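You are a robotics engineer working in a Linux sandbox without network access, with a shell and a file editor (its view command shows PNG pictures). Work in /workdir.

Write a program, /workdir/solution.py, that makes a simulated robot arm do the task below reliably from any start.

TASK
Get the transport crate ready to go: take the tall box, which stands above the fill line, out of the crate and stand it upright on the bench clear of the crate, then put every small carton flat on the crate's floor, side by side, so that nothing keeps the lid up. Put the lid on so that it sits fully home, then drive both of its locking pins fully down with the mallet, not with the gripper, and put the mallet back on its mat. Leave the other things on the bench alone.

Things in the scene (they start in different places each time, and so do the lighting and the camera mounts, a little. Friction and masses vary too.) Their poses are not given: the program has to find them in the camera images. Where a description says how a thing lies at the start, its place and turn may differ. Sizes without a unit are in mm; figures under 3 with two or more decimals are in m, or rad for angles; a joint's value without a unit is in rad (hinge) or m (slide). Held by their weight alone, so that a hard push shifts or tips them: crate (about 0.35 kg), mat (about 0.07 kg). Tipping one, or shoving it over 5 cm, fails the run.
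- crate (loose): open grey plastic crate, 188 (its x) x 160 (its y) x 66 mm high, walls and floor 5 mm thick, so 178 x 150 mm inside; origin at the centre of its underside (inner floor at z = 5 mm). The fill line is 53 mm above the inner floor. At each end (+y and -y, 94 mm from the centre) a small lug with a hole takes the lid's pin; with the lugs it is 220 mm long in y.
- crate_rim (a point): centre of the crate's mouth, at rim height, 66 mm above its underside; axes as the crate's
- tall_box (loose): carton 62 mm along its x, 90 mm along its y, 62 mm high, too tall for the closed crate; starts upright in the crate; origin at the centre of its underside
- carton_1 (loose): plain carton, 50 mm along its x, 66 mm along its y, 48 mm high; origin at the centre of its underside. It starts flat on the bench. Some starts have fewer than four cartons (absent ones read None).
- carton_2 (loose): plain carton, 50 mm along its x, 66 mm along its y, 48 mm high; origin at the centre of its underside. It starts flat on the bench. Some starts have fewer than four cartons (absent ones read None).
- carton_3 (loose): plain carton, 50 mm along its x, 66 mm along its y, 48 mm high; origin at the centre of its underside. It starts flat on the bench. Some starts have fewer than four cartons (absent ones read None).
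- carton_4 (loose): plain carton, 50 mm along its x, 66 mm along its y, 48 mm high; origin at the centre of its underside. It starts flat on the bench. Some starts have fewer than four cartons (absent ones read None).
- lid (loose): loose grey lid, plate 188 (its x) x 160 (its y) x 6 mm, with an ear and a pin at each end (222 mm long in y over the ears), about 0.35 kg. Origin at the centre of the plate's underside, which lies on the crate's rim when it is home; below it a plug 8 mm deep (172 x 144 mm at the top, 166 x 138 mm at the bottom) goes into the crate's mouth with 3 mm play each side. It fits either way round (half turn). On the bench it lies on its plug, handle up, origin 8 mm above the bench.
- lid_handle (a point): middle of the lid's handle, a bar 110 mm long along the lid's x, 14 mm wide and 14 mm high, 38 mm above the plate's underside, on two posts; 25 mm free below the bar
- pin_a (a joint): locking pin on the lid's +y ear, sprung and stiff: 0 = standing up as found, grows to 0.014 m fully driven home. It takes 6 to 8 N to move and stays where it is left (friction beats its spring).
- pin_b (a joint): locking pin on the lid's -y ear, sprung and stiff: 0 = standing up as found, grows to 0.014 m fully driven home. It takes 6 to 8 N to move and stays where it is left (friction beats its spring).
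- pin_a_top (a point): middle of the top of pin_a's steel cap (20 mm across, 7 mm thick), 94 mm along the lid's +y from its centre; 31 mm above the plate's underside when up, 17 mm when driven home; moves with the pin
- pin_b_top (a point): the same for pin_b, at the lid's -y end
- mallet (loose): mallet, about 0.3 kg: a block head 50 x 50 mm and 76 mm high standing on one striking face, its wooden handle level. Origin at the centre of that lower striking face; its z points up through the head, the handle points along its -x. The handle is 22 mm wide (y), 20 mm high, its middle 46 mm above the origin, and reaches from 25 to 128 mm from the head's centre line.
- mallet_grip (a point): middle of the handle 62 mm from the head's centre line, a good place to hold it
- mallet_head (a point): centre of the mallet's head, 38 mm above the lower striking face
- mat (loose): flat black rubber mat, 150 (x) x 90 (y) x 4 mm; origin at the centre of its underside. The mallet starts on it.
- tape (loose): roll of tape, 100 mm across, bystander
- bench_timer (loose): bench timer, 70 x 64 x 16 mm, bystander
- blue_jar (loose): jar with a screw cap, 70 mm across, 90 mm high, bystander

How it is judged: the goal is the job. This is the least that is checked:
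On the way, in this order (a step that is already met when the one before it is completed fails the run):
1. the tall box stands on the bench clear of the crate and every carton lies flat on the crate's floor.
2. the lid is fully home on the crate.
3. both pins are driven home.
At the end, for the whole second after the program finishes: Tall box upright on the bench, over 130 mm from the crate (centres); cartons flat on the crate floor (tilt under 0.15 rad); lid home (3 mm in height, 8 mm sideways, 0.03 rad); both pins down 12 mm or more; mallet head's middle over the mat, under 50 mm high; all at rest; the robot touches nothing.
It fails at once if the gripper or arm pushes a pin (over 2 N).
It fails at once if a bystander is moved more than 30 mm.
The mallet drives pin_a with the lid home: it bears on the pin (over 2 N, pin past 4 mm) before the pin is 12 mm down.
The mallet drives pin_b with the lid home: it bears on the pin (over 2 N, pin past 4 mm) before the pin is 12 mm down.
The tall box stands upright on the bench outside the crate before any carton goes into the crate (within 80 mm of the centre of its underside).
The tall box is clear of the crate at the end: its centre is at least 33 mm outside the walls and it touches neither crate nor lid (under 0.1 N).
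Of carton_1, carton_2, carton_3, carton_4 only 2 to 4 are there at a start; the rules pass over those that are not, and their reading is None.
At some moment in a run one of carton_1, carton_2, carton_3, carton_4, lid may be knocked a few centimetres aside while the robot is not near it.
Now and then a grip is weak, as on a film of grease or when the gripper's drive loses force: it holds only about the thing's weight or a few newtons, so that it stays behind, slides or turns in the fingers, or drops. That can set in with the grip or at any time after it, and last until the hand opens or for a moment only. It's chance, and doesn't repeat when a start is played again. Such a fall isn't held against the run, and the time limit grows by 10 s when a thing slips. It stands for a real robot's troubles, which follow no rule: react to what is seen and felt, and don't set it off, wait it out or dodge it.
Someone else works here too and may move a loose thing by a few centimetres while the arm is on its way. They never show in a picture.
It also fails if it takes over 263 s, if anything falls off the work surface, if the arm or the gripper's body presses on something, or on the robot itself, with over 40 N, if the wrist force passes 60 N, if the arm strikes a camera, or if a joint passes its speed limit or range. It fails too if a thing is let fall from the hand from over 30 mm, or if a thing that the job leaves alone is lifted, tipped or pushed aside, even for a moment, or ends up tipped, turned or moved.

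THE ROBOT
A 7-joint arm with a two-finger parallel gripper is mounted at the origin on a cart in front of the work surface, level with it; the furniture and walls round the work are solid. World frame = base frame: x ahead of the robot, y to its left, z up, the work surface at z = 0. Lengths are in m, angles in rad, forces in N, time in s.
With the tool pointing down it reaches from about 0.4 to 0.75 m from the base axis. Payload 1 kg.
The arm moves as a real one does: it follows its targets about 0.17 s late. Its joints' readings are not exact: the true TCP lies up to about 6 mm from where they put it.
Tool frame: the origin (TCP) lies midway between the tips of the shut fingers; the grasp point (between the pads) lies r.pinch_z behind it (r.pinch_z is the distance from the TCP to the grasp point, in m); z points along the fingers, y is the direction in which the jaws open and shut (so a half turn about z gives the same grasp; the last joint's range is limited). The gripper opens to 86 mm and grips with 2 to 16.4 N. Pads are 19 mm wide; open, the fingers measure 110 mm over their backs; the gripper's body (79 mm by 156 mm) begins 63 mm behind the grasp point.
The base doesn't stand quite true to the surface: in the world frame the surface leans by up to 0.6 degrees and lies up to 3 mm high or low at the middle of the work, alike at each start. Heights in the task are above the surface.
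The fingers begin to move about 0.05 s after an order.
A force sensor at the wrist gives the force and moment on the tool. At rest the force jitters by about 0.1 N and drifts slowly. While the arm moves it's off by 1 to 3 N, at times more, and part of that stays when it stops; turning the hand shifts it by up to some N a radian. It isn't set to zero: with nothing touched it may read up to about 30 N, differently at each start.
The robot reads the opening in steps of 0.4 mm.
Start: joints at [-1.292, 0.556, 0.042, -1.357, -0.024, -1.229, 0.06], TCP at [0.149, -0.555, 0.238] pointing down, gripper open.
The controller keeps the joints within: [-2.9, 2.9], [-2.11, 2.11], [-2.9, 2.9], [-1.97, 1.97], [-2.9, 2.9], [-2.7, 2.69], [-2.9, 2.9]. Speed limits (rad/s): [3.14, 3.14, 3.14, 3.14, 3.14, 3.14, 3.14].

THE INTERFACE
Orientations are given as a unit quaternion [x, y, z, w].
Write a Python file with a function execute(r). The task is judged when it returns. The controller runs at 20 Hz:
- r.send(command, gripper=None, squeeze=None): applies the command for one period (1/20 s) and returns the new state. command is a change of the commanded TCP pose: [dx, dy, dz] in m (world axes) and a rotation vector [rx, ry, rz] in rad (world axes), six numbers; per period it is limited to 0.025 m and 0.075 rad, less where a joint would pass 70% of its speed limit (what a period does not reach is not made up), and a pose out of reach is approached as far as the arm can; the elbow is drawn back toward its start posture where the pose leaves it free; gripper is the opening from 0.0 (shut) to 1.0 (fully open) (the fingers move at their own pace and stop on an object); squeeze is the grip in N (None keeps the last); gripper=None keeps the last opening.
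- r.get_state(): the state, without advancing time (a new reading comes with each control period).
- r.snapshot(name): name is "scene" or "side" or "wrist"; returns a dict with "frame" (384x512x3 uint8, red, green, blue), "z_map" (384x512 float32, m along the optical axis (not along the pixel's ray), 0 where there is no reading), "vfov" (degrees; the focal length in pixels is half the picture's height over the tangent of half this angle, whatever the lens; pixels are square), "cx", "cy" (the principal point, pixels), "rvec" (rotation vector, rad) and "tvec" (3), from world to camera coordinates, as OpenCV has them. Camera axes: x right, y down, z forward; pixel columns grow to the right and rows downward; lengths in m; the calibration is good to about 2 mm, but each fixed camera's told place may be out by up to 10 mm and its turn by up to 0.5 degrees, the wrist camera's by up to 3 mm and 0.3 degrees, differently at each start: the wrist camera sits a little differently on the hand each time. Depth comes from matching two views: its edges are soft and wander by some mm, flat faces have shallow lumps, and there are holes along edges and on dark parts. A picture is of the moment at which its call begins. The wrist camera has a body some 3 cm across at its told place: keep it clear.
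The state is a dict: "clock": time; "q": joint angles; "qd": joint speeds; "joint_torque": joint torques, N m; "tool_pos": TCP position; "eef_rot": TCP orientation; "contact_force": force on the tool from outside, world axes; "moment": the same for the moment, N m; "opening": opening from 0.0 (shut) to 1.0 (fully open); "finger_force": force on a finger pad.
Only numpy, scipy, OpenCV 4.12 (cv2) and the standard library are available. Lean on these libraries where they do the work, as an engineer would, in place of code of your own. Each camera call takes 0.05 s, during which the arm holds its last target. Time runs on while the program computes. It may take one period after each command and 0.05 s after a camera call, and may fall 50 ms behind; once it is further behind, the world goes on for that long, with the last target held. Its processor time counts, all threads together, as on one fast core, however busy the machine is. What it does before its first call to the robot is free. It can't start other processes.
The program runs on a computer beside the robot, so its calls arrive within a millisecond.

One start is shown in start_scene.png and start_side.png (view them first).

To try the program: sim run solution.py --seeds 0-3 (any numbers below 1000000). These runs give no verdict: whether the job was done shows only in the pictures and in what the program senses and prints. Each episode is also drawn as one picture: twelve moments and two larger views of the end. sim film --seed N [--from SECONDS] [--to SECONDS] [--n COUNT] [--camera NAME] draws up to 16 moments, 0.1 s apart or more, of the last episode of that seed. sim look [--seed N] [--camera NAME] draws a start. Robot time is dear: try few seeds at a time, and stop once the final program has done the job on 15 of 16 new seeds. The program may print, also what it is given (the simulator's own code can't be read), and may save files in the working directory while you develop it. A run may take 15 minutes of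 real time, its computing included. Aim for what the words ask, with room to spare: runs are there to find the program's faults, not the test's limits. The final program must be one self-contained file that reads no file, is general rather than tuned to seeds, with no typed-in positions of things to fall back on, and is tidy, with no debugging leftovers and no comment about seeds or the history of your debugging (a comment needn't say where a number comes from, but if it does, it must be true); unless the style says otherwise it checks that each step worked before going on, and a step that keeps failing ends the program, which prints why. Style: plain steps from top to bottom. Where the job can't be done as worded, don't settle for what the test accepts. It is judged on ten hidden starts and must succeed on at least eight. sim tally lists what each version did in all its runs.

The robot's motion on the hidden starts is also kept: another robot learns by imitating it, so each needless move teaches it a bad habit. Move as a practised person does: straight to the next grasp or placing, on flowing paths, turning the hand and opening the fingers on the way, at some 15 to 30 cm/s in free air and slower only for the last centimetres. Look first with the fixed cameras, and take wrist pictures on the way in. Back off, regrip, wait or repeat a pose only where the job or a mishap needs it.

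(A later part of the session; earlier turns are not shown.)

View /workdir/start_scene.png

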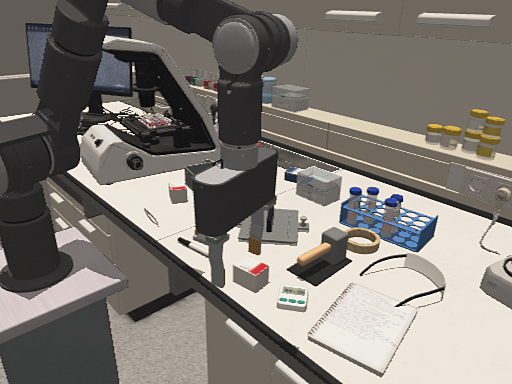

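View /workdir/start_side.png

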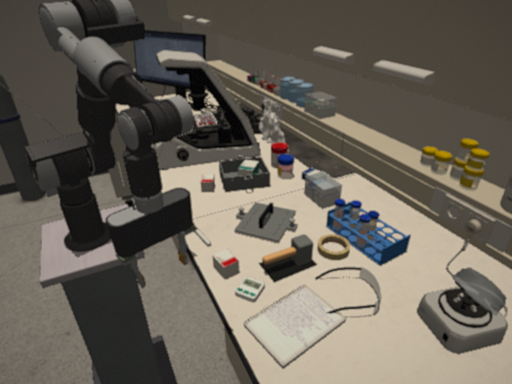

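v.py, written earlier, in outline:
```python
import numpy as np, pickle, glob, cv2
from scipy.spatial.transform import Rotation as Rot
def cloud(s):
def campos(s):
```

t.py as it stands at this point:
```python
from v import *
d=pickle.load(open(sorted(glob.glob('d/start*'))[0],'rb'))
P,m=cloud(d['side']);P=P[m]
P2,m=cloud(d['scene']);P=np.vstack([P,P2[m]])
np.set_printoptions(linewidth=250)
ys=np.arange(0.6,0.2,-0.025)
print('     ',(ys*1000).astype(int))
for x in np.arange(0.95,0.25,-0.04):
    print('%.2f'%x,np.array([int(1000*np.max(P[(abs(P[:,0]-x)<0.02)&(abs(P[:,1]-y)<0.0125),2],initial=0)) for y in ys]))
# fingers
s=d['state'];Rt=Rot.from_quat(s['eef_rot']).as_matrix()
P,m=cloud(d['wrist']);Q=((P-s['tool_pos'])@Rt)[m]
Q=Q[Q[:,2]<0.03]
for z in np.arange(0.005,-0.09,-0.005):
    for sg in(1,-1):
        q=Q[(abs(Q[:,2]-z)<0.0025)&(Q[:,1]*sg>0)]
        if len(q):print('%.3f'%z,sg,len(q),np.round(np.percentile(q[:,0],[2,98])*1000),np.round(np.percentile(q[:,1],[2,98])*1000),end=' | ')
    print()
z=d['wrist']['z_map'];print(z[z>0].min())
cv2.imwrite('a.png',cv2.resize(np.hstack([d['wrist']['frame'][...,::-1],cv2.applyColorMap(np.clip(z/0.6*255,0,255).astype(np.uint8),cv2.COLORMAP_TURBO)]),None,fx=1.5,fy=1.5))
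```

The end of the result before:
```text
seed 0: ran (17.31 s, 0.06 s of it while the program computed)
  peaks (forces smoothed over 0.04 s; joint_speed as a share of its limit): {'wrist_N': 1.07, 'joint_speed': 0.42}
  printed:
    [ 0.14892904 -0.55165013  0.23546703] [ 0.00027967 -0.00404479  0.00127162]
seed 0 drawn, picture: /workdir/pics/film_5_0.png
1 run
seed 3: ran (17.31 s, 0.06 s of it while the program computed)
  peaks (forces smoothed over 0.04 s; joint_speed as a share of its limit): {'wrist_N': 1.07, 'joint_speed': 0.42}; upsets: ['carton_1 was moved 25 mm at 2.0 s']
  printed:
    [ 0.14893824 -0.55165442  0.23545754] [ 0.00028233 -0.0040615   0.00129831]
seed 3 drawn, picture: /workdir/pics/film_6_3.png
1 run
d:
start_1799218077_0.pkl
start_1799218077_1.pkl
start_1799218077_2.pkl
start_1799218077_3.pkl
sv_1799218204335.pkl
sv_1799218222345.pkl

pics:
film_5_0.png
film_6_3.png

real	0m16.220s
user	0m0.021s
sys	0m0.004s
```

```bash
cd /workdir; cat > t.py <<'E'
from v import *
for k,f in enumerate(sorted(glob.glob('d/sv*'))):
    shots,log=pickle.load(open(f,'rb'))
    ims=[]
    for s in shots:
        if s['name']!='wrist':continue
        P,m=cloud(s)
        h=cv2.applyColorMap(np.clip((P[...,2]+0.01)/0.1*255,0,255).astype(np.uint8),cv2.COLORMAP_TURBO);h[~m]=0
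        im=np.hstack([s['frame'][...,::-1],h]).copy();cv2.putText(im,s['tag']+str(len(ims)),(5,20),0,0.6,(0,0,255),2);ims.append(im)
    print(len(ims))
    sel=[ims[i] for i in (3,4,6,7,9,11,12,14,16,17)]
    cv2.imwrite('ab'[k]+'.png',np.vstack([np.hstack(sel[i:i+2]) for i in range(0,10,2)]))
E
python3 t.py
```

View /workdir/a.png

View /workdir/b.png

View /workdir/pics/film_6_3.png

```text
19
19
```

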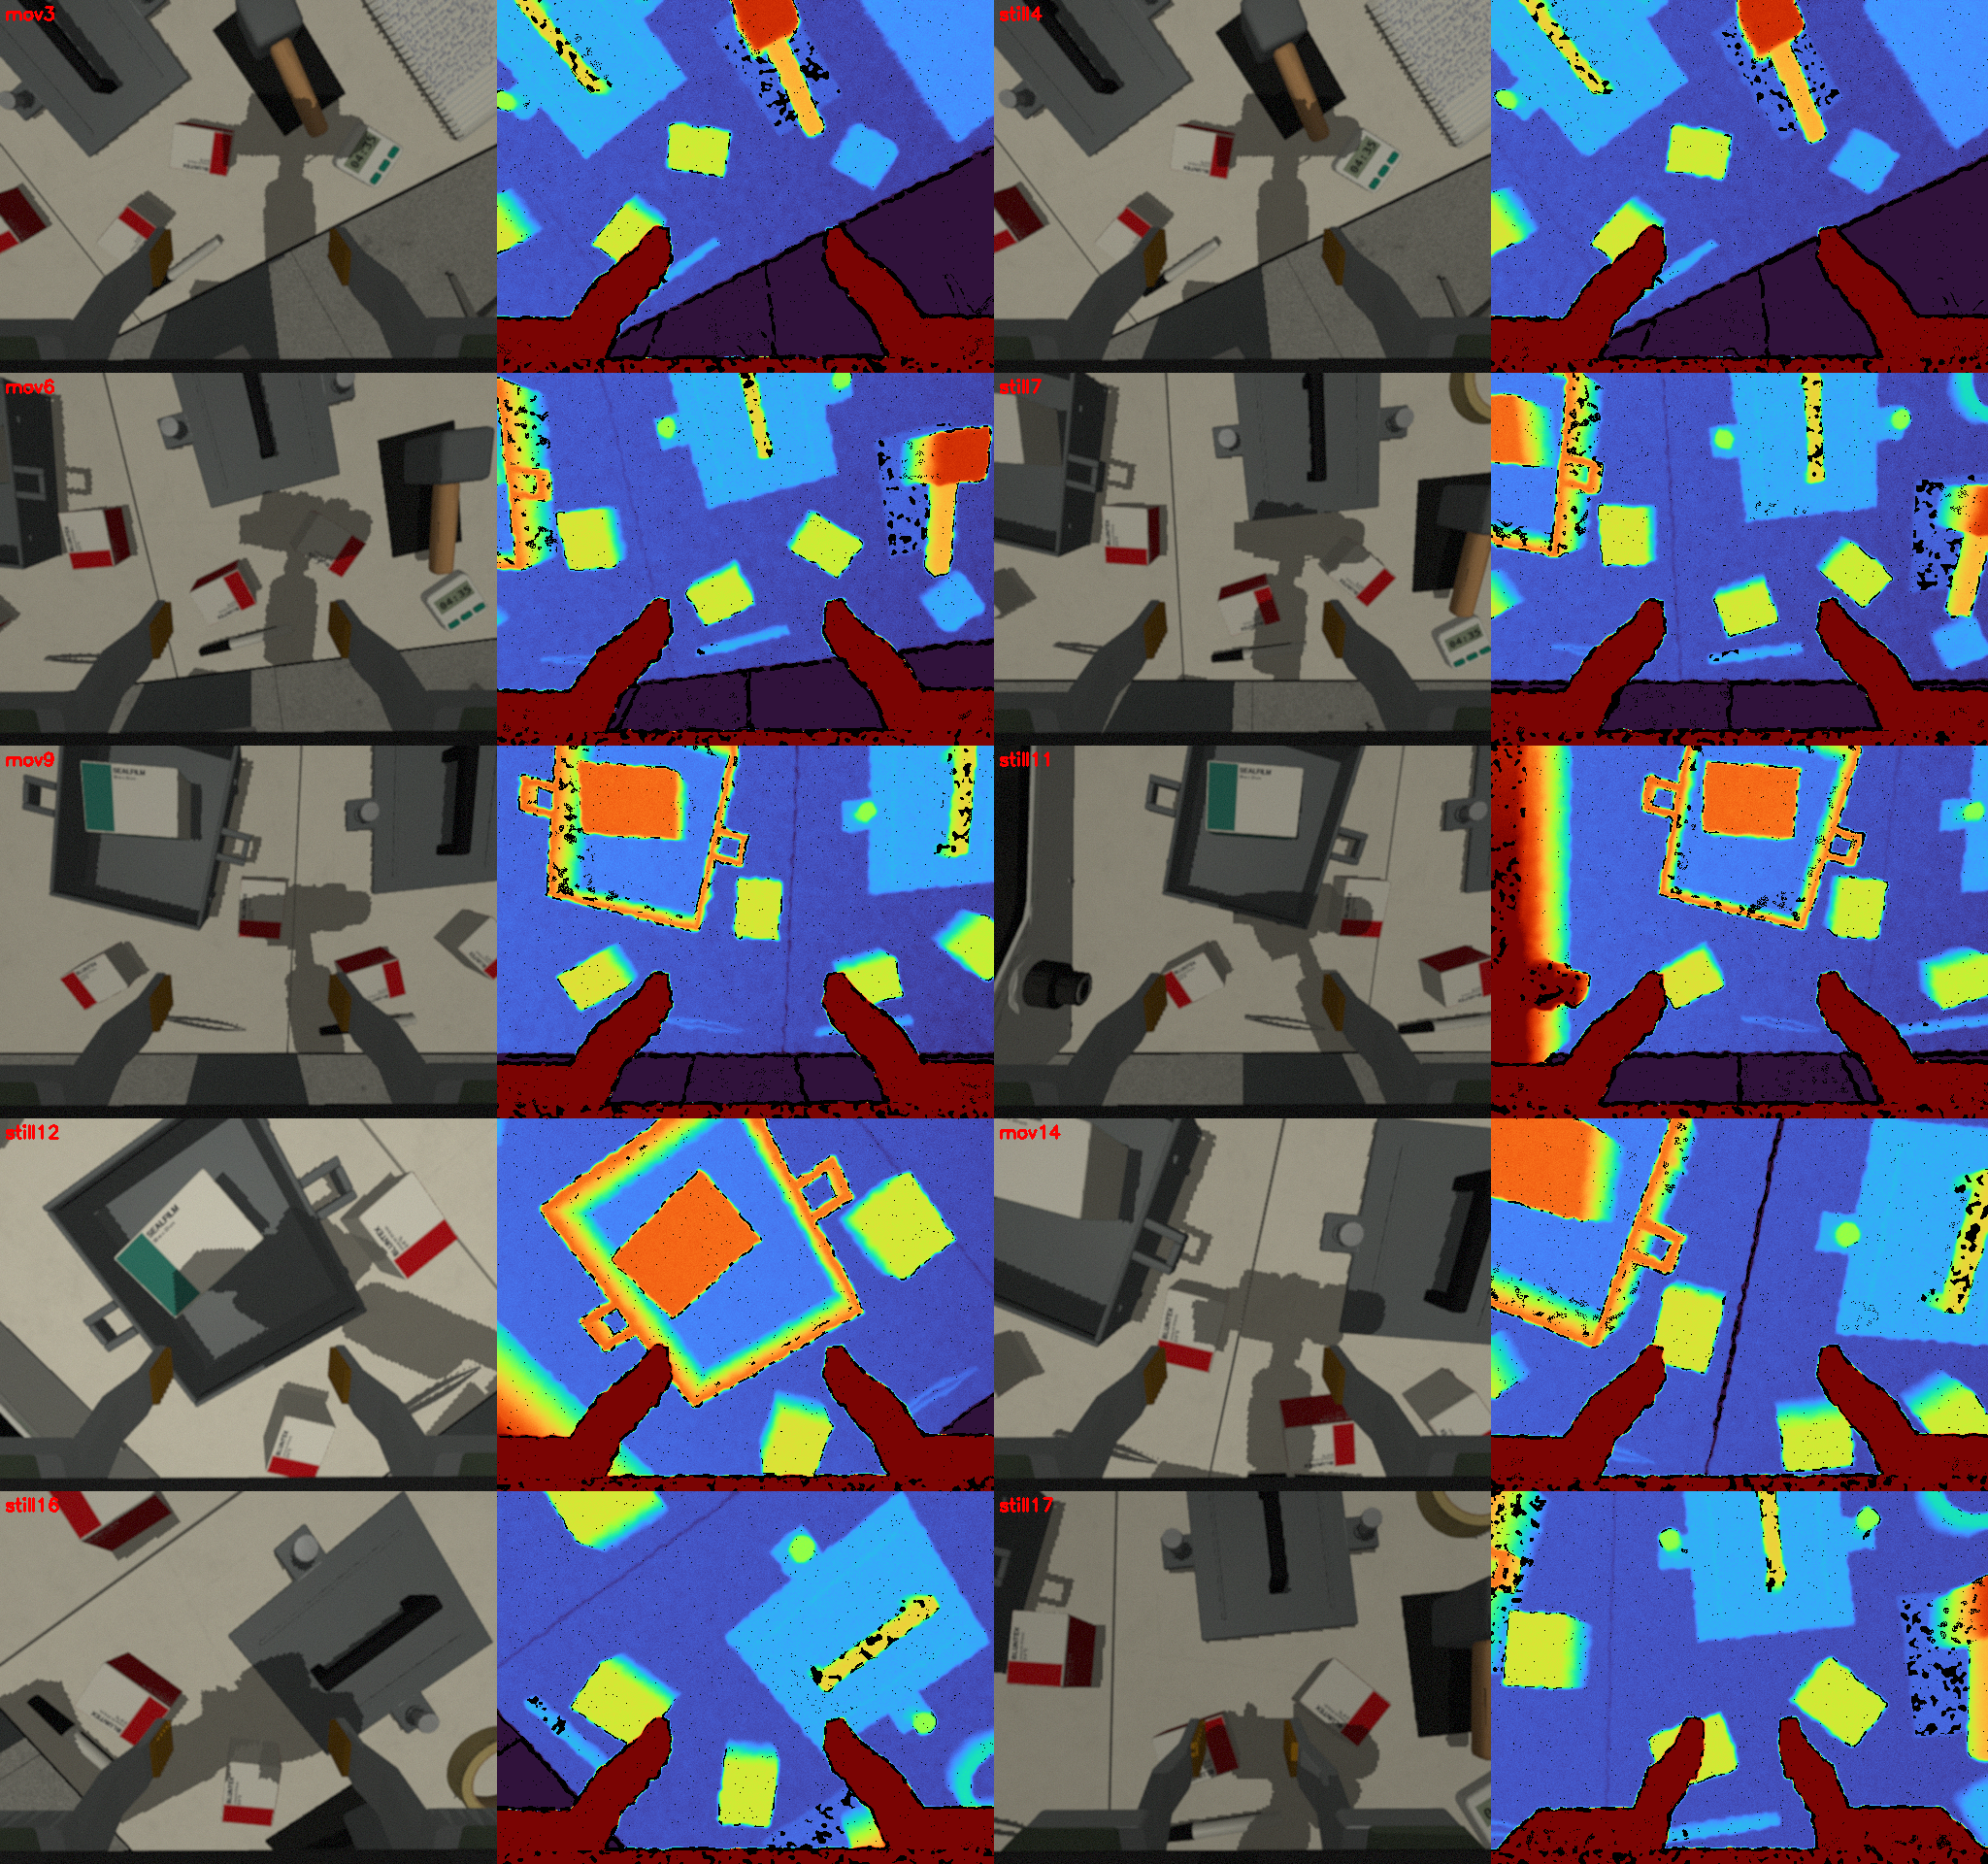

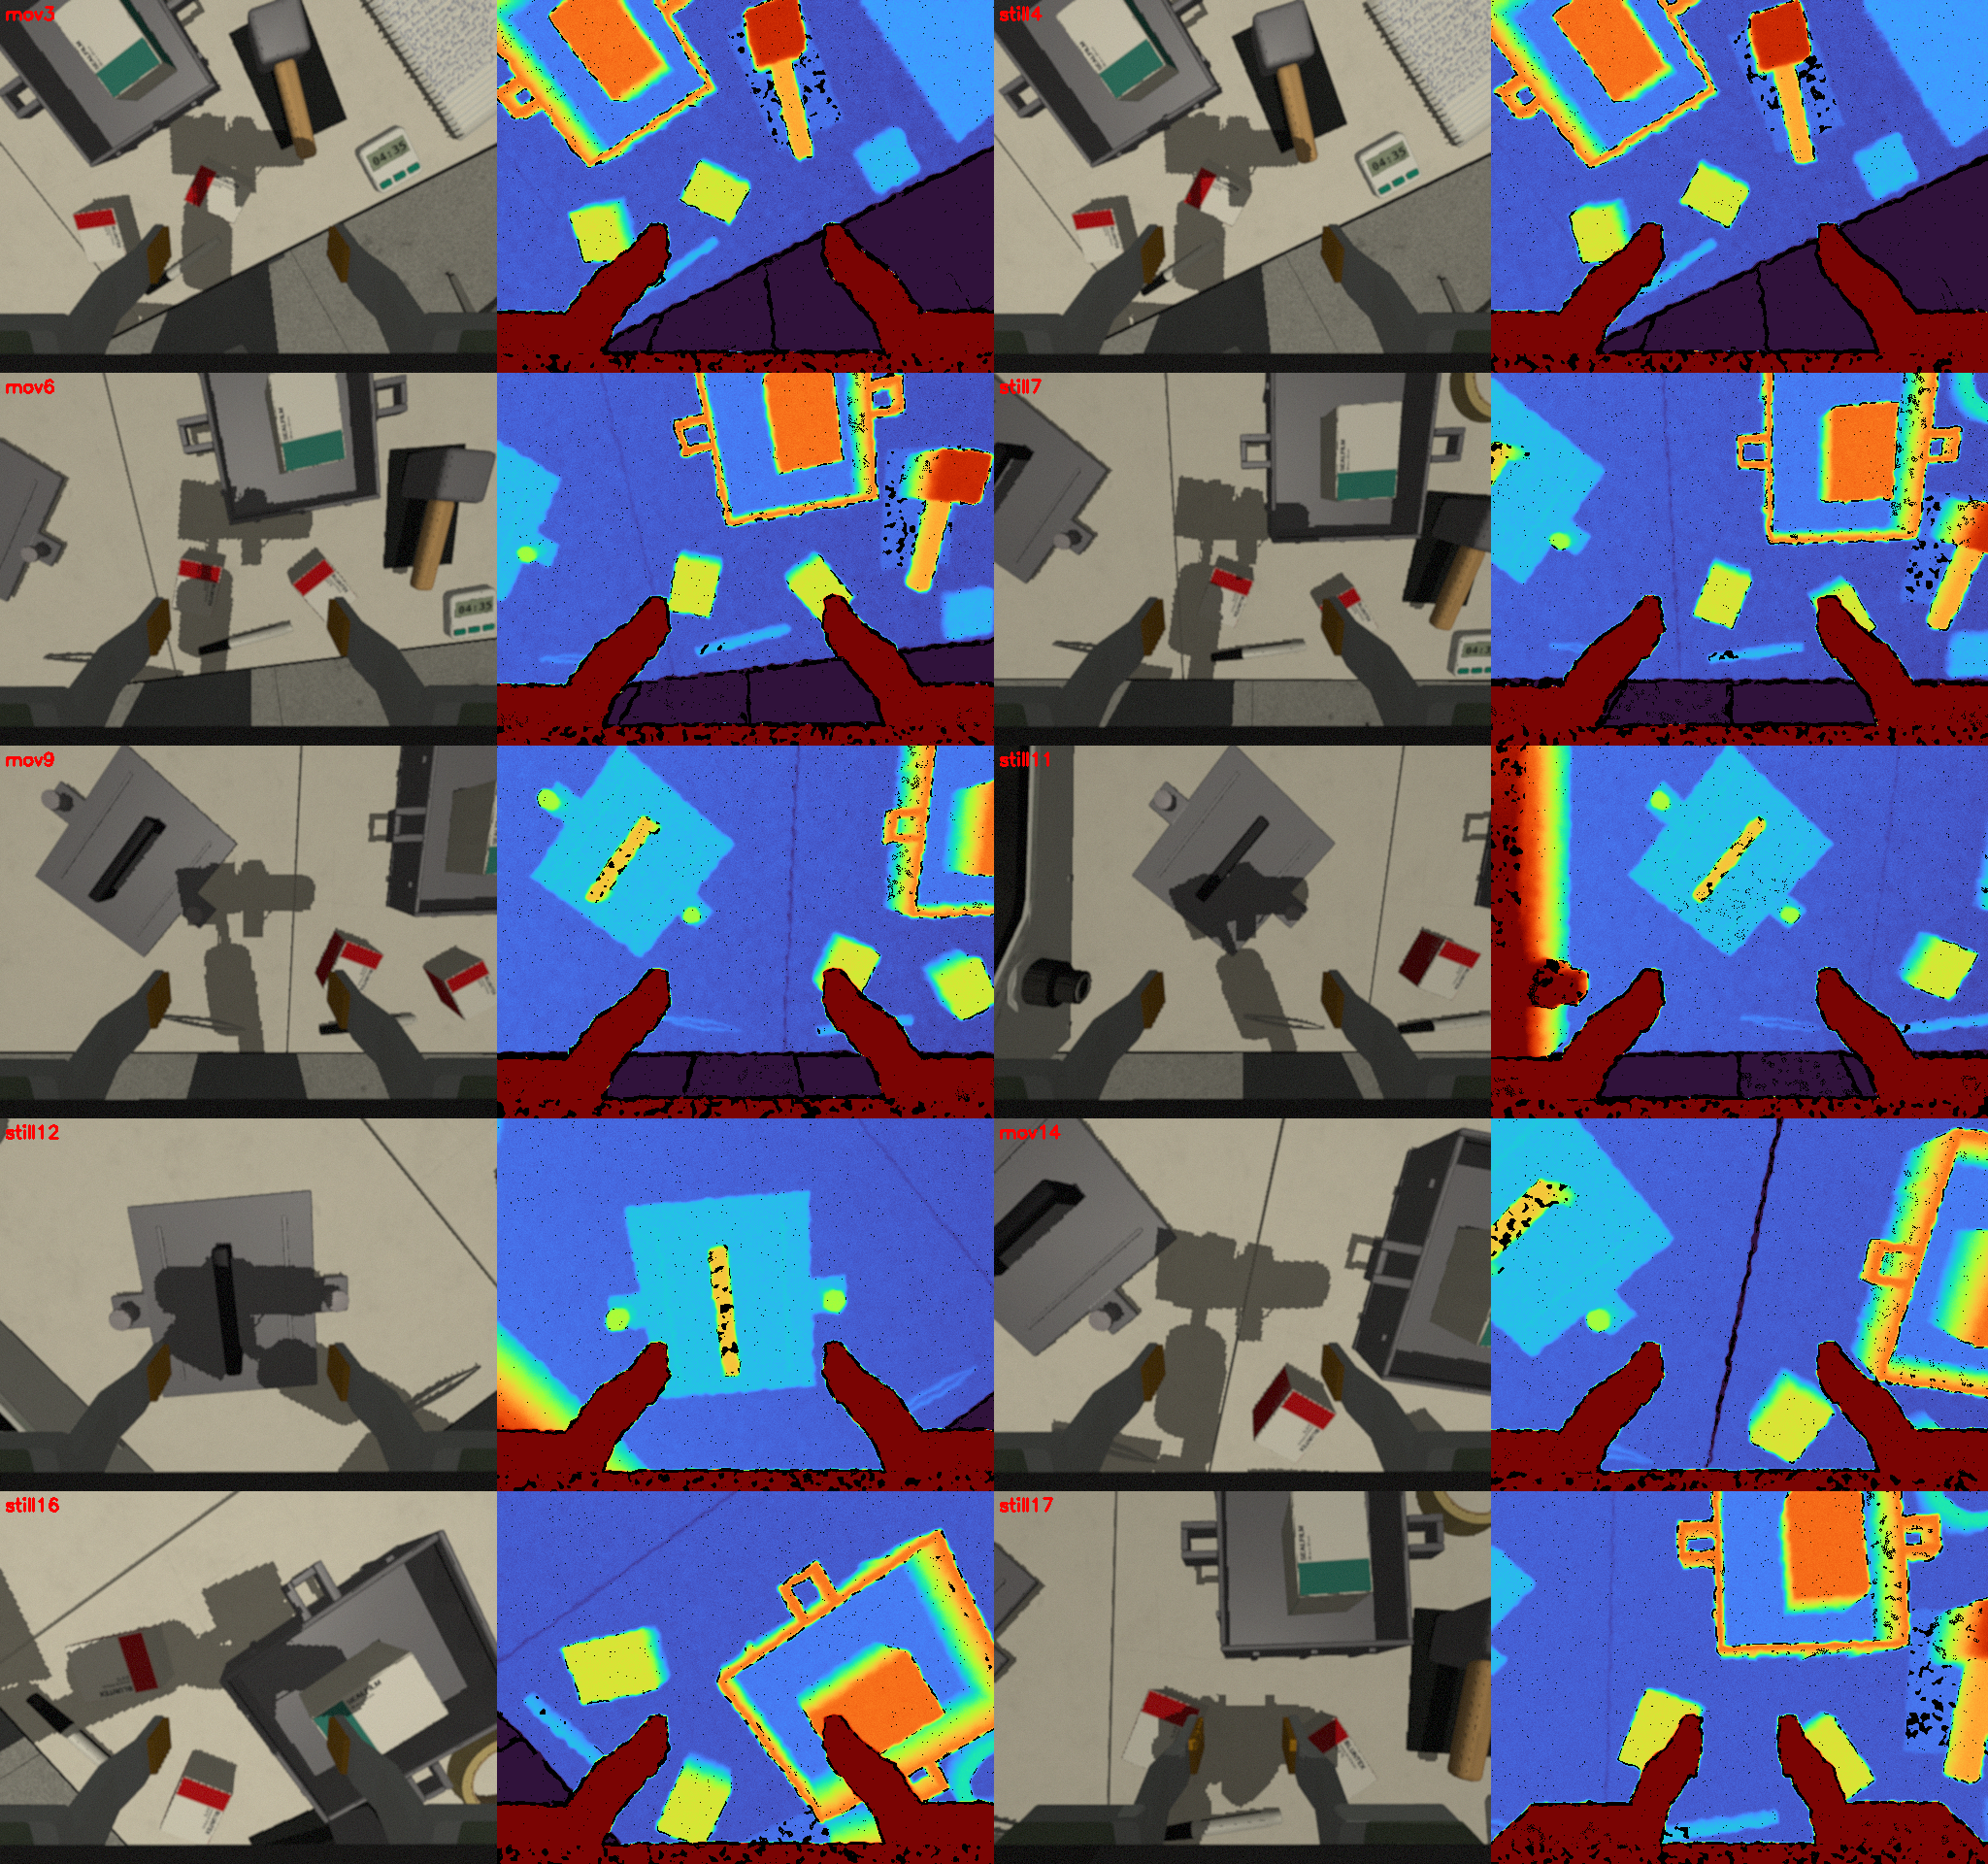

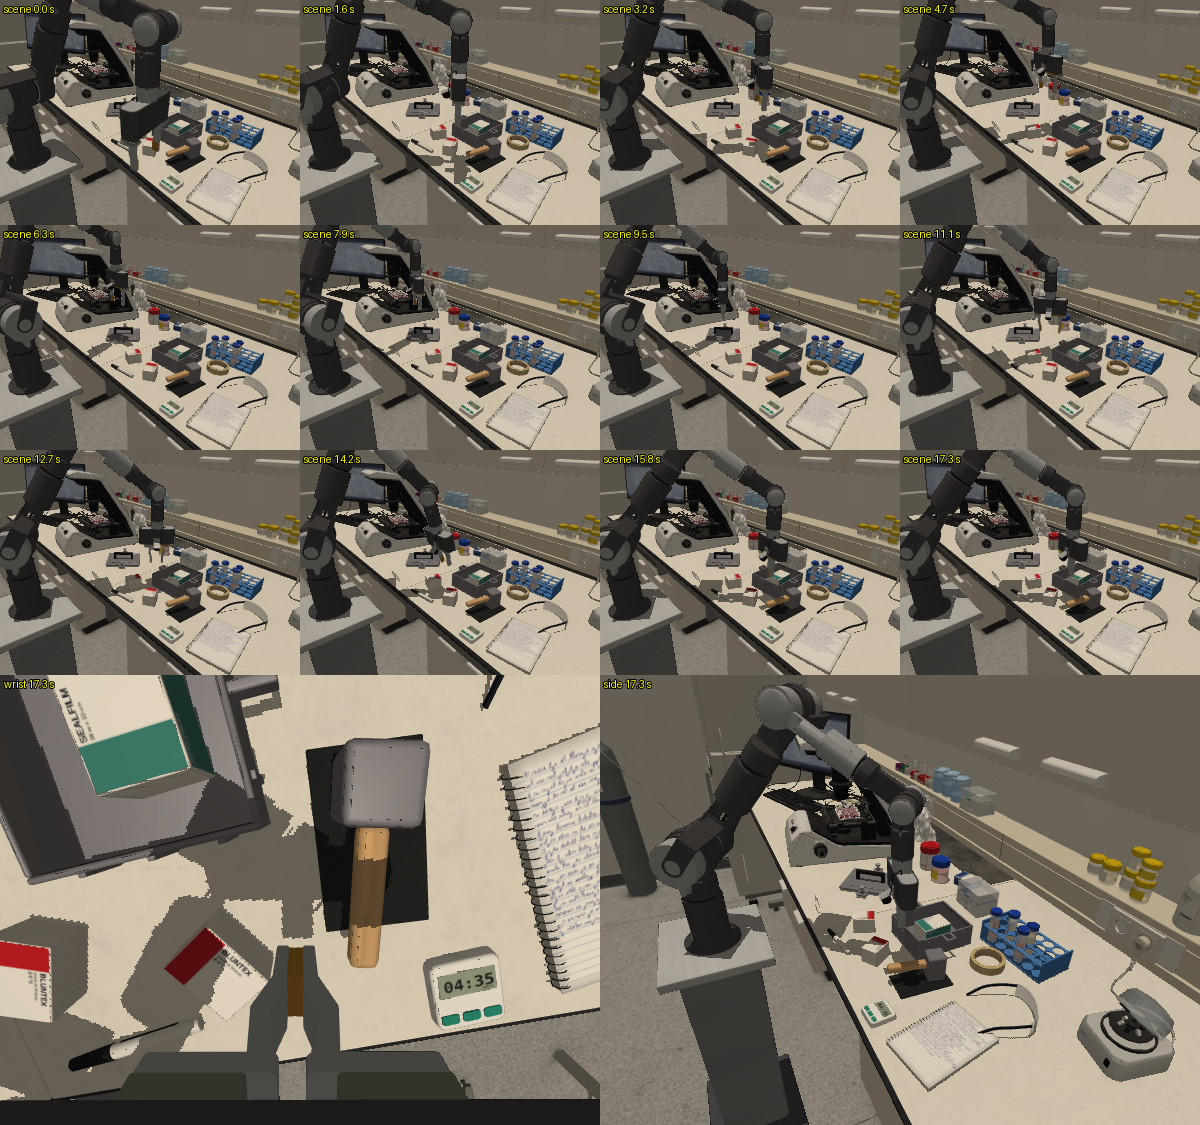

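```bash
cd /workdir; cat > t.py <<'E'
from v import *
from scipy.optimize import least_squares
np.set_printoptions(linewidth=200,precision=4,suppress=True)
shots,log=pickle.load(open(sorted(glob.glob('d/sv*'))[0],'rb'))
for s,p,q in log[::3]:
    print('%.2f'%s['clock'],p,np.round((s['tool_pos']-p)*1000,1),np.round((Rot.from_quat(s['eef_rot'])*Rot.from_quat(q).inv()).as_rotvec(),3),np.round(s['contact_force'],1),np.round(s['q'],2),'%.2f'%s['opening'])
Q=np.array([s['q'] for s,_,_ in log]);P=np.array([s['tool_pos'] for s,_,_ in log])
def fk(q,L,sg):
    R=np.eye(3);p=np.zeros(3);pts=[]
    for i,ax in enumerate('zyzyzyz'):
        p=p+R@np.array([L[7+i],0,L[i]]);pts.append(p);R=R@Rot.from_euler(ax,q[i]*sg[i]).as_matrix()
    return p,R,pts
import itertools
for sg in itertools.product((1,-1),repeat=3):
    s7=[1,sg[0],1,sg[1],1,sg[2],1]
    f=lambda L:np.r_[np.concatenate([fk(q,L,s7)[0]-p for q,p in zip(Q[::15],P[::15])]),1e-3*L[[0,2,4,7,8,9,10,11,12,13]]]
    r=least_squares(f,np.r_[0,.3,0,.4,0,.4,.3,np.zeros(7)]);print(sg,r.cost,r.x)
E
python3 t.py
```

```text
0.15 [ 0.1494 -0.5512  0.2354] [-0.2 -0.3  0. ] [ 0.    -0.    -0.001] [  6.4  12.2 -20.3] [-1.29  0.56  0.04 -1.37 -0.02 -1.23  0.06] 1.00
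0.30 [ 0.1565 -0.5452  0.235 ] [-7.5 -6.4  1.2] [-0.001  0.    -0.022] [  5.7  11.9 -20.3] [-1.29  0.55  0.04 -1.37 -0.02 -1.23  0.06] 1.00
0.45 [ 0.1709 -0.5329  0.2342] [-15.4 -15.1   3.6] [-0.007 -0.001 -0.046] [  6.1  11.9 -19.7] [-1.28  0.55  0.04 -1.38 -0.02 -1.22  0.05] 1.00
0.60 [ 0.1913 -0.5155  0.2331] [-21.5 -20.8   4.2] [-0.008 -0.    -0.063] [  5.   11.7 -20.3] [-1.25  0.53  0.05 -1.41 -0.03 -1.21  0.05] 1.00
0.80 [ 0.2162 -0.4942  0.2316] [-23.  -23.4   4.6] [-0.009 -0.001 -0.069] [  4.9  11.9 -20.7] [-1.21  0.51  0.06 -1.45 -0.03 -1.19  0.03] 1.00
0.95 [ 0.2443 -0.4701  0.23  ] [-27.8 -27.9   4.8] [-0.008 -0.002 -0.085] [  5.4  11.1 -21. ] [-1.16  0.48  0.07 -1.49 -0.04 -1.17  0.02] 1.00
1.10 [ 0.2743 -0.4445  0.2283] [-30.4 -30.2   5.2] [-0.008 -0.003 -0.093] [  5.7  11.9 -20.6] [-1.11  0.46  0.08 -1.53 -0.04 -1.15  0.01] 1.00
1.30 [ 0.3047 -0.4185  0.2266] [-23.9 -25.2   5.3] [-0.007 -0.006 -0.076] [  5.2  12.  -20.4] [-1.03  0.44  0.11 -1.56 -0.05 -1.13  0.  ] 1.00
1.45 [ 0.3342 -0.3933  0.2249] [-30.  -29.6   5.5] [-0.008 -0.005 -0.09 ] [  5.4  10.8 -20.4] [-0.98  0.43  0.12 -1.59 -0.06 -1.12 -0.  ] 1.00
1.60 [ 0.3614 -0.37    0.2233] [-28.3 -28.3   5.5] [-0.007 -0.006 -0.086] [  5.5  13.  -20. ] [-0.93  0.43  0.14 -1.6  -0.06 -1.11 -0.01] 1.00
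1.80 [ 0.385  -0.3499  0.222 ] [-16.8 -18.1   5.1] [-0.006 -0.008 -0.053] [  5.6  13.2 -20.8] [-0.85  0.42  0.16 -1.61 -0.07 -1.11 -0.01] 1.00
1.95 [ 0.4035 -0.3341  0.2209] [-20.4 -20.3   6.3] [-0.009 -0.007 -0.058] [  6.   11.7 -20.8] [-0.82  0.42  0.17 -1.61 -0.08 -1.11 -0.02] 1.00
2.10 [ 0.4157 -0.3237  0.2202] [-15.1 -13.6   4.9] [-0.006 -0.006 -0.04 ] [  5.2  12.5 -20. ] [-0.78  0.43  0.18 -1.6  -0.09 -1.11 -0.02] 1.00
2.25 [ 0.42 -0.32  0.22] [-6.7 -8.5  3.7] [-0.006 -0.007 -0.018] [  5.6  12.1 -19.8] [-0.75  0.44  0.18 -1.59 -0.09 -1.11 -0.03] 1.00
2.45 [ 0.42 -0.32  0.22] [ 0.9 -3.1  3. ] [-0.006 -0.008  0.003] [  5.3  12.5 -20.5] [-0.73  0.44  0.18 -1.59 -0.09 -1.11 -0.03] 1.00
2.60 [ 0.42 -0.32  0.22] [ 0.2 -4.1  3.1] [-0.008 -0.006  0.002] [  5.2  11.7 -20.4] [-0.73  0.45  0.17 -1.58 -0.09 -1.11 -0.04] 1.00
2.75 [ 0.42 -0.32  0.22] [ 0.1 -3.9  3. ] [-0.007 -0.006  0.001] [  5.3  12.1 -20.5] [-0.72  0.45  0.16 -1.58 -0.08 -1.11 -0.04] 1.00
2.95 [ 0.4213 -0.3171  0.22  ] [-1.4 -6.7  3. ] [-0.006 -0.006 -0.008] [  5.5  11.9 -20.4] [-0.71  0.45  0.15 -1.58 -0.07 -1.11 -0.05] 1.00
3.10 [ 0.4277 -0.3036  0.22  ] [ -5.8 -16.9   3.1] [-0.006 -0.006 -0.037] [  5.5  12.1 -20.1] [-0.7   0.45  0.14 -1.58 -0.07 -1.11 -0.05] 1.00
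3.25 [ 0.4381 -0.2816  0.22  ] [ -8.9 -26.5   1.7] [-0.005 -0.006 -0.064] [  5.6  11.2 -19.9] [-0.67  0.45  0.14 -1.58 -0.07 -1.11 -0.06] 1.00
3.45 [ 0.4508 -0.2545  0.22  ] [ -9.2 -23.8   2.1] [-0.002 -0.007 -0.064] [  5.   12.5 -19.3] [-0.62  0.43  0.15 -1.6  -0.07 -1.1  -0.08] 1.00
3.60 [ 0.4646 -0.2252  0.22  ] [-14.1 -33.3   2.8] [-0.004 -0.007 -0.087] [  3.8  11.  -21.5] [-0.59  0.43  0.16 -1.62 -0.08 -1.1  -0.1 ] 1.00
3.75 [ 0.4779 -0.197   0.22  ] [-13.2 -32.4   3. ] [-0.002 -0.009 -0.087] [  5.1  11.9 -20.6] [-0.54  0.42  0.18 -1.62 -0.08 -1.1  -0.11] 1.00
3.90 [ 0.4892 -0.173   0.22  ] [-11.6 -29.1   3.1] [-0.002 -0.009 -0.077] [  5.3  11.2 -21.4] [-0.49  0.42  0.2  -1.63 -0.09 -1.1  -0.13] 1.00
4.10 [ 0.4971 -0.1563  0.22  ] [ -7.9 -20.1   3.1] [-0.003 -0.01  -0.049] [  5.1  10.7 -20.3] [-0.45  0.42  0.21 -1.63 -0.09 -1.1  -0.14] 1.00
4.25 [ 0.5  -0.15  0.22] [ -5.8 -10.8   3.2] [-0.002 -0.008 -0.024] [  5.   11.5 -20. ] [-0.42  0.42  0.21 -1.63 -0.1  -1.1  -0.16] 1.00
4.40 [ 0.5  -0.15  0.22] [-0.3 -3.4  5. ] [-0.003 -0.013 -0.   ] [  4.5  12.  -20.1] [-0.4   0.42  0.21 -1.62 -0.1  -1.1  -0.16] 1.00
4.55 [ 0.5  -0.15  0.22] [-0.1 -3.8  3.9] [-0.005 -0.01   0.003] [  5.2  11.7 -20.4] [-0.39  0.42  0.2  -1.61 -0.09 -1.1  -0.17] 1.00
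4.70 [ 0.5  -0.15  0.22] [-0.1 -3.7  3.2] [-0.003 -0.009  0.001] [  4.8  11.6 -20.2] [-0.38  0.43  0.18 -1.61 -0.09 -1.1  -0.17] 1.00
4.90 [ 0.5   -0.147  0.22 ] [-0.1 -6.8  3. ] [-0.003 -0.009 -0.   ] [  5.   11.5 -20.3] [-0.37  0.43  0.17 -1.61 -0.08 -1.1  -0.18] 1.00
5.05 [ 0.5    -0.1323  0.22  ] [  0.1 -17.7   3.1] [-0.003 -0.008  0.   ] [  4.8  10.8 -20.4] [-0.36  0.43  0.16 -1.61 -0.08 -1.1  -0.18] 1.00
5.20 [ 0.5    -0.1078  0.22  ] [  2.  -27.7   1.6] [-0.001 -0.007 -0.001] [  5.4  10.  -21. ] [-0.32  0.43  0.15 -1.61 -0.07 -1.1  -0.15] 1.00
5.40 [ 0.5    -0.0762  0.22  ] [  1.4 -25.6   1.6] [ 0.    -0.006  0.004] [  4.2  12.9 -21.4] [-0.26  0.42  0.15 -1.64 -0.07 -1.09 -0.1 ] 1.00
5.55 [ 0.5    -0.0402  0.22  ] [  0.6 -39.6   1.9] [-0.003 -0.006 -0.002] [  4.7  11.  -19.1] [-0.21  0.41  0.14 -1.65 -0.07 -1.08 -0.05] 1.00
5.70 [ 0.5    -0.0024  0.22  ] [  1.2 -42.1   2.1] [-0.002 -0.007  0.   ] [  5.   10.9 -19.7] [-0.14  0.4   0.14 -1.66 -0.06 -1.08  0.02] 1.00
5.85 [0.5    0.0346 0.22  ] [  1.1 -42.2   2.2] [-0.001 -0.007 -0.   ] [  5.2  11.1 -20.6] [-0.07  0.4   0.14 -1.67 -0.06 -1.08  0.09] 1.00
6.05 [0.5    0.0679 0.22  ] [ -0.1 -36.9   2.1] [-0.002 -0.006 -0.005] [  4.9  10.4 -20.1] [ 0.01  0.4   0.14 -1.67 -0.06 -1.08  0.18] 1.00
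6.20 [0.5    0.0951 0.22  ] [ -2.2 -33.5   2.7] [-0.    -0.007 -0.005] [  4.5  11.6 -20.1] [ 0.07  0.4   0.14 -1.67 -0.06 -1.08  0.24] 1.00
6.35 [0.5    0.1133 0.22  ] [ -1.9 -25.6   4. ] [ 0.001 -0.01  -0.005] [  4.6  11.6 -19.7] [ 0.12  0.4   0.14 -1.65 -0.07 -1.08  0.29] 1.00
6.55 [0.5  0.12 0.22] [ -1.1 -10.6   3.5] [-0.001 -0.009 -0.002] [  4.2  11.3 -20.5] [ 0.16  0.41  0.14 -1.64 -0.07 -1.09  0.33] 1.00
6.70 [0.5  0.12 0.22] [-0.5 -3.6  3. ] [-0.001 -0.009  0.003] [  5.6  11.8 -20.1] [ 0.18  0.42  0.14 -1.63 -0.07 -1.09  0.34] 1.00
6.85 [0.5  0.12 0.22] [ 0.1 -4.1  3.1] [-0.004 -0.009  0.002] [  5.4  11.3 -20.1] [ 0.19  0.42  0.13 -1.63 -0.07 -1.09  0.34] 1.00
7.00 [0.5  0.12 0.22] [ 0.  -3.9  3. ] [-0.003 -0.009 -0.001] [  4.7  12.  -20.3] [ 0.19  0.42  0.12 -1.62 -0.06 -1.09  0.33] 1.00
7.30 [0.5008 0.12   0.2185] [-0.9 -3.8  4.5] [-0.002 -0.009  0.012] [  4.9  11.7 -20.4] [ 0.2   0.42  0.11 -1.62 -0.06 -1.09  0.33] 1.00
7.45 [0.5048 0.12   0.2113] [-4.3 -4.   9.7] [-0.003 -0.007  0.056] [  4.6  11.9 -20.1] [ 0.21  0.43  0.1  -1.62 -0.05 -1.09  0.34] 1.00
7.60 [0.5113 0.12   0.1997] [-6.7 -3.9 14.2] [-0.004 -0.007  0.098] [  4.9  11.9 -20.5] [ 0.22  0.45  0.08 -1.61 -0.05 -1.08  0.4 ] 1.00
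7.75 [0.5193 0.12   0.1853] [-8.5 -3.7 17.3] [-0.004 -0.006  0.127] [  4.2  11.9 -19.7] [ 0.23  0.48  0.06 -1.6  -0.04 -1.06  0.48] 1.00
7.90 [0.5279 0.12   0.1698] [-9.4 -3.5 18.7] [-0.005 -0.005  0.142] [  5.1  12.8 -19.4] [ 0.25  0.52  0.03 -1.59 -0.02 -1.04  0.59] 1.00
8.05 [0.5362 0.12   0.1549] [-9.4 -3.4 18.2] [-0.006 -0.003  0.141] [  5.   12.5 -20.9] [ 0.27  0.56 -0.   -1.57 -0.01 -1.01  0.71] 1.00
8.20 [0.5432 0.12   0.1422] [-8.4 -3.3 16. ] [-0.007 -0.002  0.125] [  4.5  12.5 -19.9] [ 0.28  0.6  -0.03 -1.55  0.01 -0.99  0.82] 1.00
8.35 [0.5482 0.12   0.1333] [-6.5 -3.2 11.9] [-0.007 -0.001  0.094] [  4.8  11.1 -19.8] [ 0.29  0.63 -0.05 -1.54  0.03 -0.98  0.91] 1.00
8.50 [0.55 0.12 0.13] [-3.6 -3.2  6.1] [-0.008  0.     0.046] [  5.7  12.3 -20.4] [ 0.3   0.65 -0.06 -1.52  0.04 -0.97  0.98] 1.00
8.65 [0.55 0.12 0.13] [-1.4 -3.3  2.6] [-0.008 -0.001  0.012] [  5.5  11.4 -20.7] [ 0.3   0.66 -0.07 -1.52  0.04 -0.96  1.01] 1.00
8.80 [0.55 0.12 0.13] [-0.6 -3.   2.8] [-0.008 -0.003  0.002] [  5.7  12.3 -20.3] [ 0.3   0.66 -0.07 -1.52  0.04 -0.96  1.02] 1.00
8.95 [0.55 0.12 0.13] [-0.2 -3.1  2.9] [-0.008 -0.004 -0.002] [  5.3  12.  -20.2] [ 0.3   0.66 -0.07 -1.52  0.04 -0.96  1.03] 1.00
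9.15 [0.5499 0.1185 0.13  ] [ 0.6 -2.2  2.6] [-0.008 -0.005 -0.009] [  5.4  12.  -20.2] [ 0.29  0.66 -0.06 -1.52  0.03 -0.96  1.03] 1.00
9.30 [0.5492 0.111  0.13  ] [2.3 4.  1.9] [-0.007 -0.006 -0.038] [  6.   12.3 -20.4] [ 0.29  0.66 -0.05 -1.52  0.03 -0.96  1.01] 1.00
9.45 [0.5479 0.098  0.13  ] [1.8 8.8 1.8] [-0.008 -0.004 -0.07 ] [  5.7  12.5 -19.7] [ 0.27  0.65 -0.04 -1.53  0.02 -0.95  0.97] 1.00
9.60 [0.5463 0.0804 0.13  ] [ 2.4 13.8  2. ] [-0.007 -0.005 -0.099] [  6.6  11.7 -19. ] [ 0.23  0.64 -0.03 -1.55  0.01 -0.94  0.88] 1.00
9.75 [0.5443 0.0588 0.13  ] [ 2.9 17.8  2.2] [-0.006 -0.006 -0.124] [  5.4  11.8 -20.3] [ 0.19  0.63 -0.   -1.57 -0.01 -0.94  0.77] 1.00
9.95 [0.542  0.0342 0.13  ] [ 2.9 15.4  2.5] [-0.007 -0.007 -0.124] [  4.9  12.1 -20.7] [ 0.12  0.61  0.02 -1.6  -0.03 -0.92  0.6 ] 1.00
10.10 [0.5394 0.0074 0.13  ] [ 3.6 23.4  2.4] [-0.004 -0.008 -0.151] [  6.   12.3 -20.3] [ 0.07  0.6   0.05 -1.62 -0.04 -0.91  0.46] 1.00
10.25 [ 0.5368 -0.0208  0.13  ] [ 3.8 24.7  2.5] [-0.003 -0.008 -0.167] [  3.5  12.4 -20.2] [ 0.    0.59  0.08 -1.64 -0.06 -0.91  0.28] 1.00
10.40 [ 0.5341 -0.0496  0.13  ] [ 3.9 25.4  2.6] [-0.002 -0.009 -0.173] [  4.4  12.3 -19.8] [-0.07  0.58  0.11 -1.66 -0.08 -0.9   0.09] 1.00
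10.55 [ 0.5314 -0.0781  0.13  ] [ 3.8 25.2  2.7] [-0.001 -0.009 -0.173] [  5.5  11.2 -19.6] [-0.15  0.57  0.14 -1.67 -0.1  -0.9  -0.11] 1.00
10.75 [ 0.5289 -0.1054  0.13  ] [ 2.9 17.3  2.7] [-0.    -0.01  -0.143] [  4.3   9.6 -19.4] [-0.23  0.57  0.17 -1.68 -0.12 -0.9  -0.34] 1.00
10.90 [ 0.5265 -0.1309  0.13  ] [ 4.1 21.8  2.6] [ 0.003 -0.012 -0.15 ] [  6.   10.5 -20.6] [-0.29  0.57  0.2  -1.68 -0.13 -0.9  -0.51] 1.00
11.05 [ 0.5244 -0.1536  0.13  ] [ 1.3 19.4  2.6] [ 0.003 -0.008 -0.142] [  6.4  11.2 -20.1] [-0.35  0.57  0.22 -1.68 -0.14 -0.91 -0.68] 1.00
11.20 [ 0.5226 -0.1726  0.13  ] [ 0.4 15.8  4.4] [ 0.002 -0.01  -0.123] [  3.7  11.6 -21. ] [-0.41  0.57  0.24 -1.67 -0.16 -0.92 -0.84] 1.00
11.35 [ 0.5212 -0.1873  0.13  ] [ 0.  11.3  5.2] [ 0.002 -0.011 -0.099] [  4.3  10.4 -20.1] [-0.45  0.57  0.25 -1.66 -0.16 -0.92 -0.97] 1.00
11.55 [ 0.5203 -0.1967  0.13  ] [-1.2  2.9  5.2] [ 0.002 -0.01  -0.056] [  4.7  10.4 -20.4] [-0.49  0.58  0.26 -1.65 -0.17 -0.93 -1.09] 1.00
11.70 [ 0.52 -0.2   0.13] [-1.1 -0.6  5.2] [ 0.003 -0.01  -0.03 ] [  4.7   9.8 -20.1] [-0.5   0.58  0.26 -1.64 -0.17 -0.94 -1.15] 1.00
11.85 [ 0.52 -0.2   0.13] [ 0.9 -1.7  4.8] [ 0.004 -0.011 -0.002] [  5.4  10.9 -20.2] [-0.5   0.59  0.26 -1.63 -0.17 -0.94 -1.18] 1.00
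12.00 [ 0.52 -0.2   0.13] [-1.2 -6.1  3.6] [ 0.004 -0.007 -0.005] [  4.9   9.8 -20.5] [-0.5   0.59  0.24 -1.62 -0.16 -0.94 -1.2 ] 1.00
12.15 [ 0.52 -0.2   0.13] [-0.2 -4.1  3.2] [ 0.006 -0.007 -0.001] [  5.4  10.5 -20.3] [-0.49  0.59  0.23 -1.62 -0.15 -0.94 -1.21] 1.00
12.35 [ 0.5188 -0.2     0.1302] [ 1.  -3.7  2.8] [ 0.004 -0.002  0.015] [  5.3  10.6 -20.3] [-0.47  0.6   0.21 -1.61 -0.14 -0.94 -1.21] 0.95
12.50 [ 0.5132 -0.2     0.131 ] [ 6.8 -3.9  1.7] [-0.004  0.012  0.071] [  5.5  11.1 -20.1] [-0.47  0.6   0.2  -1.62 -0.12 -0.93 -1.21] 0.67
12.65 [ 0.5042 -0.2     0.1323] [ 9.  -3.6 -1.1] [-0.01   0.03   0.121] [  5.1  10.9 -20.4] [-0.47  0.59  0.17 -1.64 -0.08 -0.9  -1.17] 0.51
12.80 [ 0.493  -0.2     0.1339] [12.  -3.8 -0.4] [-0.018  0.038  0.158] [  4.7  11.  -20.4] [-0.46  0.56  0.14 -1.68 -0.02 -0.85 -1.11] 0.50
12.95 [ 0.481  -0.2     0.1356] [13.2 -3.9 -0.2] [-0.023  0.042  0.177] [  5.   10.  -19.8] [-0.46  0.53  0.1  -1.74  0.05 -0.78 -1.04] 0.50
13.10 [ 0.4694 -0.2     0.1372] [13.1 -3.9  0.2] [-0.024  0.041  0.176] [  5.3  11.8 -21. ] [-0.46  0.49  0.05 -1.8   0.12 -0.71 -0.95] 0.50
13.25 [ 0.4595 -0.2     0.1386] [11.5 -3.9  0.7] [-0.023  0.035  0.155] [  5.   11.4 -20.7] [-0.45  0.46  0.01 -1.86  0.2  -0.64 -0.88] 0.50
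13.40 [ 0.4526 -0.2     0.1396] [ 8.6 -3.9  1.5] [-0.018  0.024  0.115] [  5.1  11.5 -20.7] [-0.43  0.44 -0.03 -1.9   0.27 -0.59 -0.82] 0.50
13.55 [ 0.45 -0.2   0.14] [ 4.2 -3.8  2.3] [-0.009  0.008  0.056] [  4.7  12.  -20.6] [-0.4   0.43 -0.08 -1.93  0.33 -0.55 -0.79] 0.50
13.70 [ 0.45 -0.2   0.14] [ 1.4 -3.9  2.8] [-0.003 -0.004  0.013] [  5.1  11.4 -20.7] [-0.39  0.43 -0.1  -1.94  0.36 -0.53 -0.78] 0.50
13.85 [ 0.45 -0.2   0.14] [ 0.6 -3.8  2.9] [-0.002 -0.008  0.003] [  5.1  11.6 -20.6] [-0.38  0.42 -0.11 -1.94  0.37 -0.53 -0.78] 0.50
14.00 [ 0.45 -0.2   0.14] [ 0.2 -3.8  3. ] [-0.002 -0.008 -0.   ] [  5.1  11.8 -20.4] [-0.38  0.42 -0.11 -1.95  0.37 -0.53 -0.78] 0.50
14.20 [ 0.45   -0.2025  0.14  ] [-0.  -1.3  3. ] [-0.002 -0.014  0.002] [  5.2  11.8 -20.6] [-0.38  0.42 -0.11 -1.95  0.37 -0.53 -0.78] 0.45
14.35 [ 0.45   -0.2145  0.14  ] [-2.4  9.7  3.5] [-0.    -0.03   0.011] [  4.3  12.4 -21. ] [-0.38  0.42 -0.12 -1.94  0.37 -0.54 -0.77] 0.16
14.50 [ 0.45   -0.2339  0.14  ] [ 0.7 17.6  4.9] [-0.005 -0.049  0.026] [  5.3  12.8 -20. ] [-0.38  0.44 -0.13 -1.9   0.35 -0.57 -0.75] 0.01
14.65 [ 0.45   -0.2578  0.14  ] [ 0.9 22.9  4. ] [-0.006 -0.059  0.033] [  4.7  11.5 -20.3] [-0.39  0.48 -0.15 -1.84  0.31 -0.63 -0.71] 0.00
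14.80 [ 0.45   -0.2836  0.14  ] [ 1.4 25.7  3.7] [-0.006 -0.065  0.037] [  4.9  11.8 -19.7] [-0.41  0.52 -0.17 -1.77  0.28 -0.7  -0.67] 0.00
14.95 [ 0.45   -0.3085  0.14  ] [ 1.7 25.5  3.3] [-0.007 -0.064  0.037] [  4.5  11.4 -20.6] [-0.44  0.56 -0.18 -1.69  0.24 -0.78 -0.63] 0.00
15.10 [ 0.45   -0.3297  0.14  ] [ 1.8 22.2  2.9] [-0.006 -0.057  0.033] [  4.7  12.7 -19.6] [-0.46  0.61 -0.18 -1.6   0.2  -0.86 -0.59] 0.00
15.25 [ 0.45   -0.3445  0.14  ] [ 0.7 14.7  2.7] [-0.007 -0.044  0.023] [  5.4  12.2 -20.6] [-0.49  0.65 -0.18 -1.53  0.17 -0.93 -0.56] 0.00
15.40 [ 0.45 -0.35  0.14] [-1.7  3.2  2.9] [-0.008 -0.024  0.006] [  5.   11.1 -19.8] [-0.51  0.68 -0.18 -1.48  0.14 -0.97 -0.54] 0.00
15.55 [ 0.45 -0.35  0.14] [-0.6 -1.7  2.6] [-0.005 -0.011  0.001] [  5.   11.3 -20.6] [-0.52  0.69 -0.17 -1.46  0.13 -1.   -0.52] 0.00
15.70 [ 0.45 -0.35  0.14] [-0.3 -3.1  2.8] [-0.004 -0.008 -0.   ] [  5.3  11.8 -20.1] [-0.53  0.69 -0.15 -1.45  0.12 -1.   -0.51] 0.00
15.85 [ 0.45 -0.35  0.14] [ 0.  -3.6  2. ] [-0.003 -0.007 -0.   ] [  5.2  12.  -20.2] [-0.54  0.69 -0.14 -1.45  0.11 -1.   -0.51] 0.00
(1, 1, 1) 0.0034919482732585017 [-0.     -0.0904  0.0003  0.7362 -0.0003  0.2792  0.1017 -0.0134 -0.0094  0.0538  0.5686 -0.2467  0.1501 -0.063 ]
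(1, 1, -1) 0.0034244986725779133 [-0.      0.0536 -0.0002  0.5354 -0.0003  0.5348 -0.0374 -0.0126 -0.0667  0.1952  0.6945 -0.0981 -0.0348  0.1093]
(1, -1, 1) 0.00317969531427434 [ 0.      0.0237 -0.0001  0.3159 -0.0002  0.3729 -0.0351 -0.0142  0.0033  0.0742 -0.0135 -0.1734  0.0539 -0.0237]
(1, -1, -1) 0.0030872440744480634 [-0.      0.0977  0.0002  0.3218 -0.      0.3188  0.0757 -0.0135 -0.0116  0.1122 -0.0693 -0.1332  0.0561 -0.0523]
(-1, 1, 1) 0.0029288658550871037 [ 0.      0.3695  0.0002 -0.1124 -0.0001  0.2334  0.0246 -0.0127  1.1512 -0.8951  0.6108  0.2783 -0.048   0.0948]
(-1, 1, -1) 0.002809850251987434 [-0.      0.2915  0.0001 -0.1142  0.      0.3422 -0.1076 -0.0132  1.151  -0.8641  0.5847  0.3351  0.0854 -0.0052]
(-1, -1, 1) 0.002620083228869982 [-0.      0.3108  0.0001  0.5693 -0.0001  0.4604  0.0302 -0.0133  1.2061 -0.9655 -0.013   0.2737  0.1741 -0.1455]
(-1, -1, -1) 0.0026922875864574957 [ 0.      0.2339 -0.      0.6635 -0.      0.2607  0.1503 -0.015   1.173  -0.8981  0.0439  0.327  -0.0861  0.0482]
```

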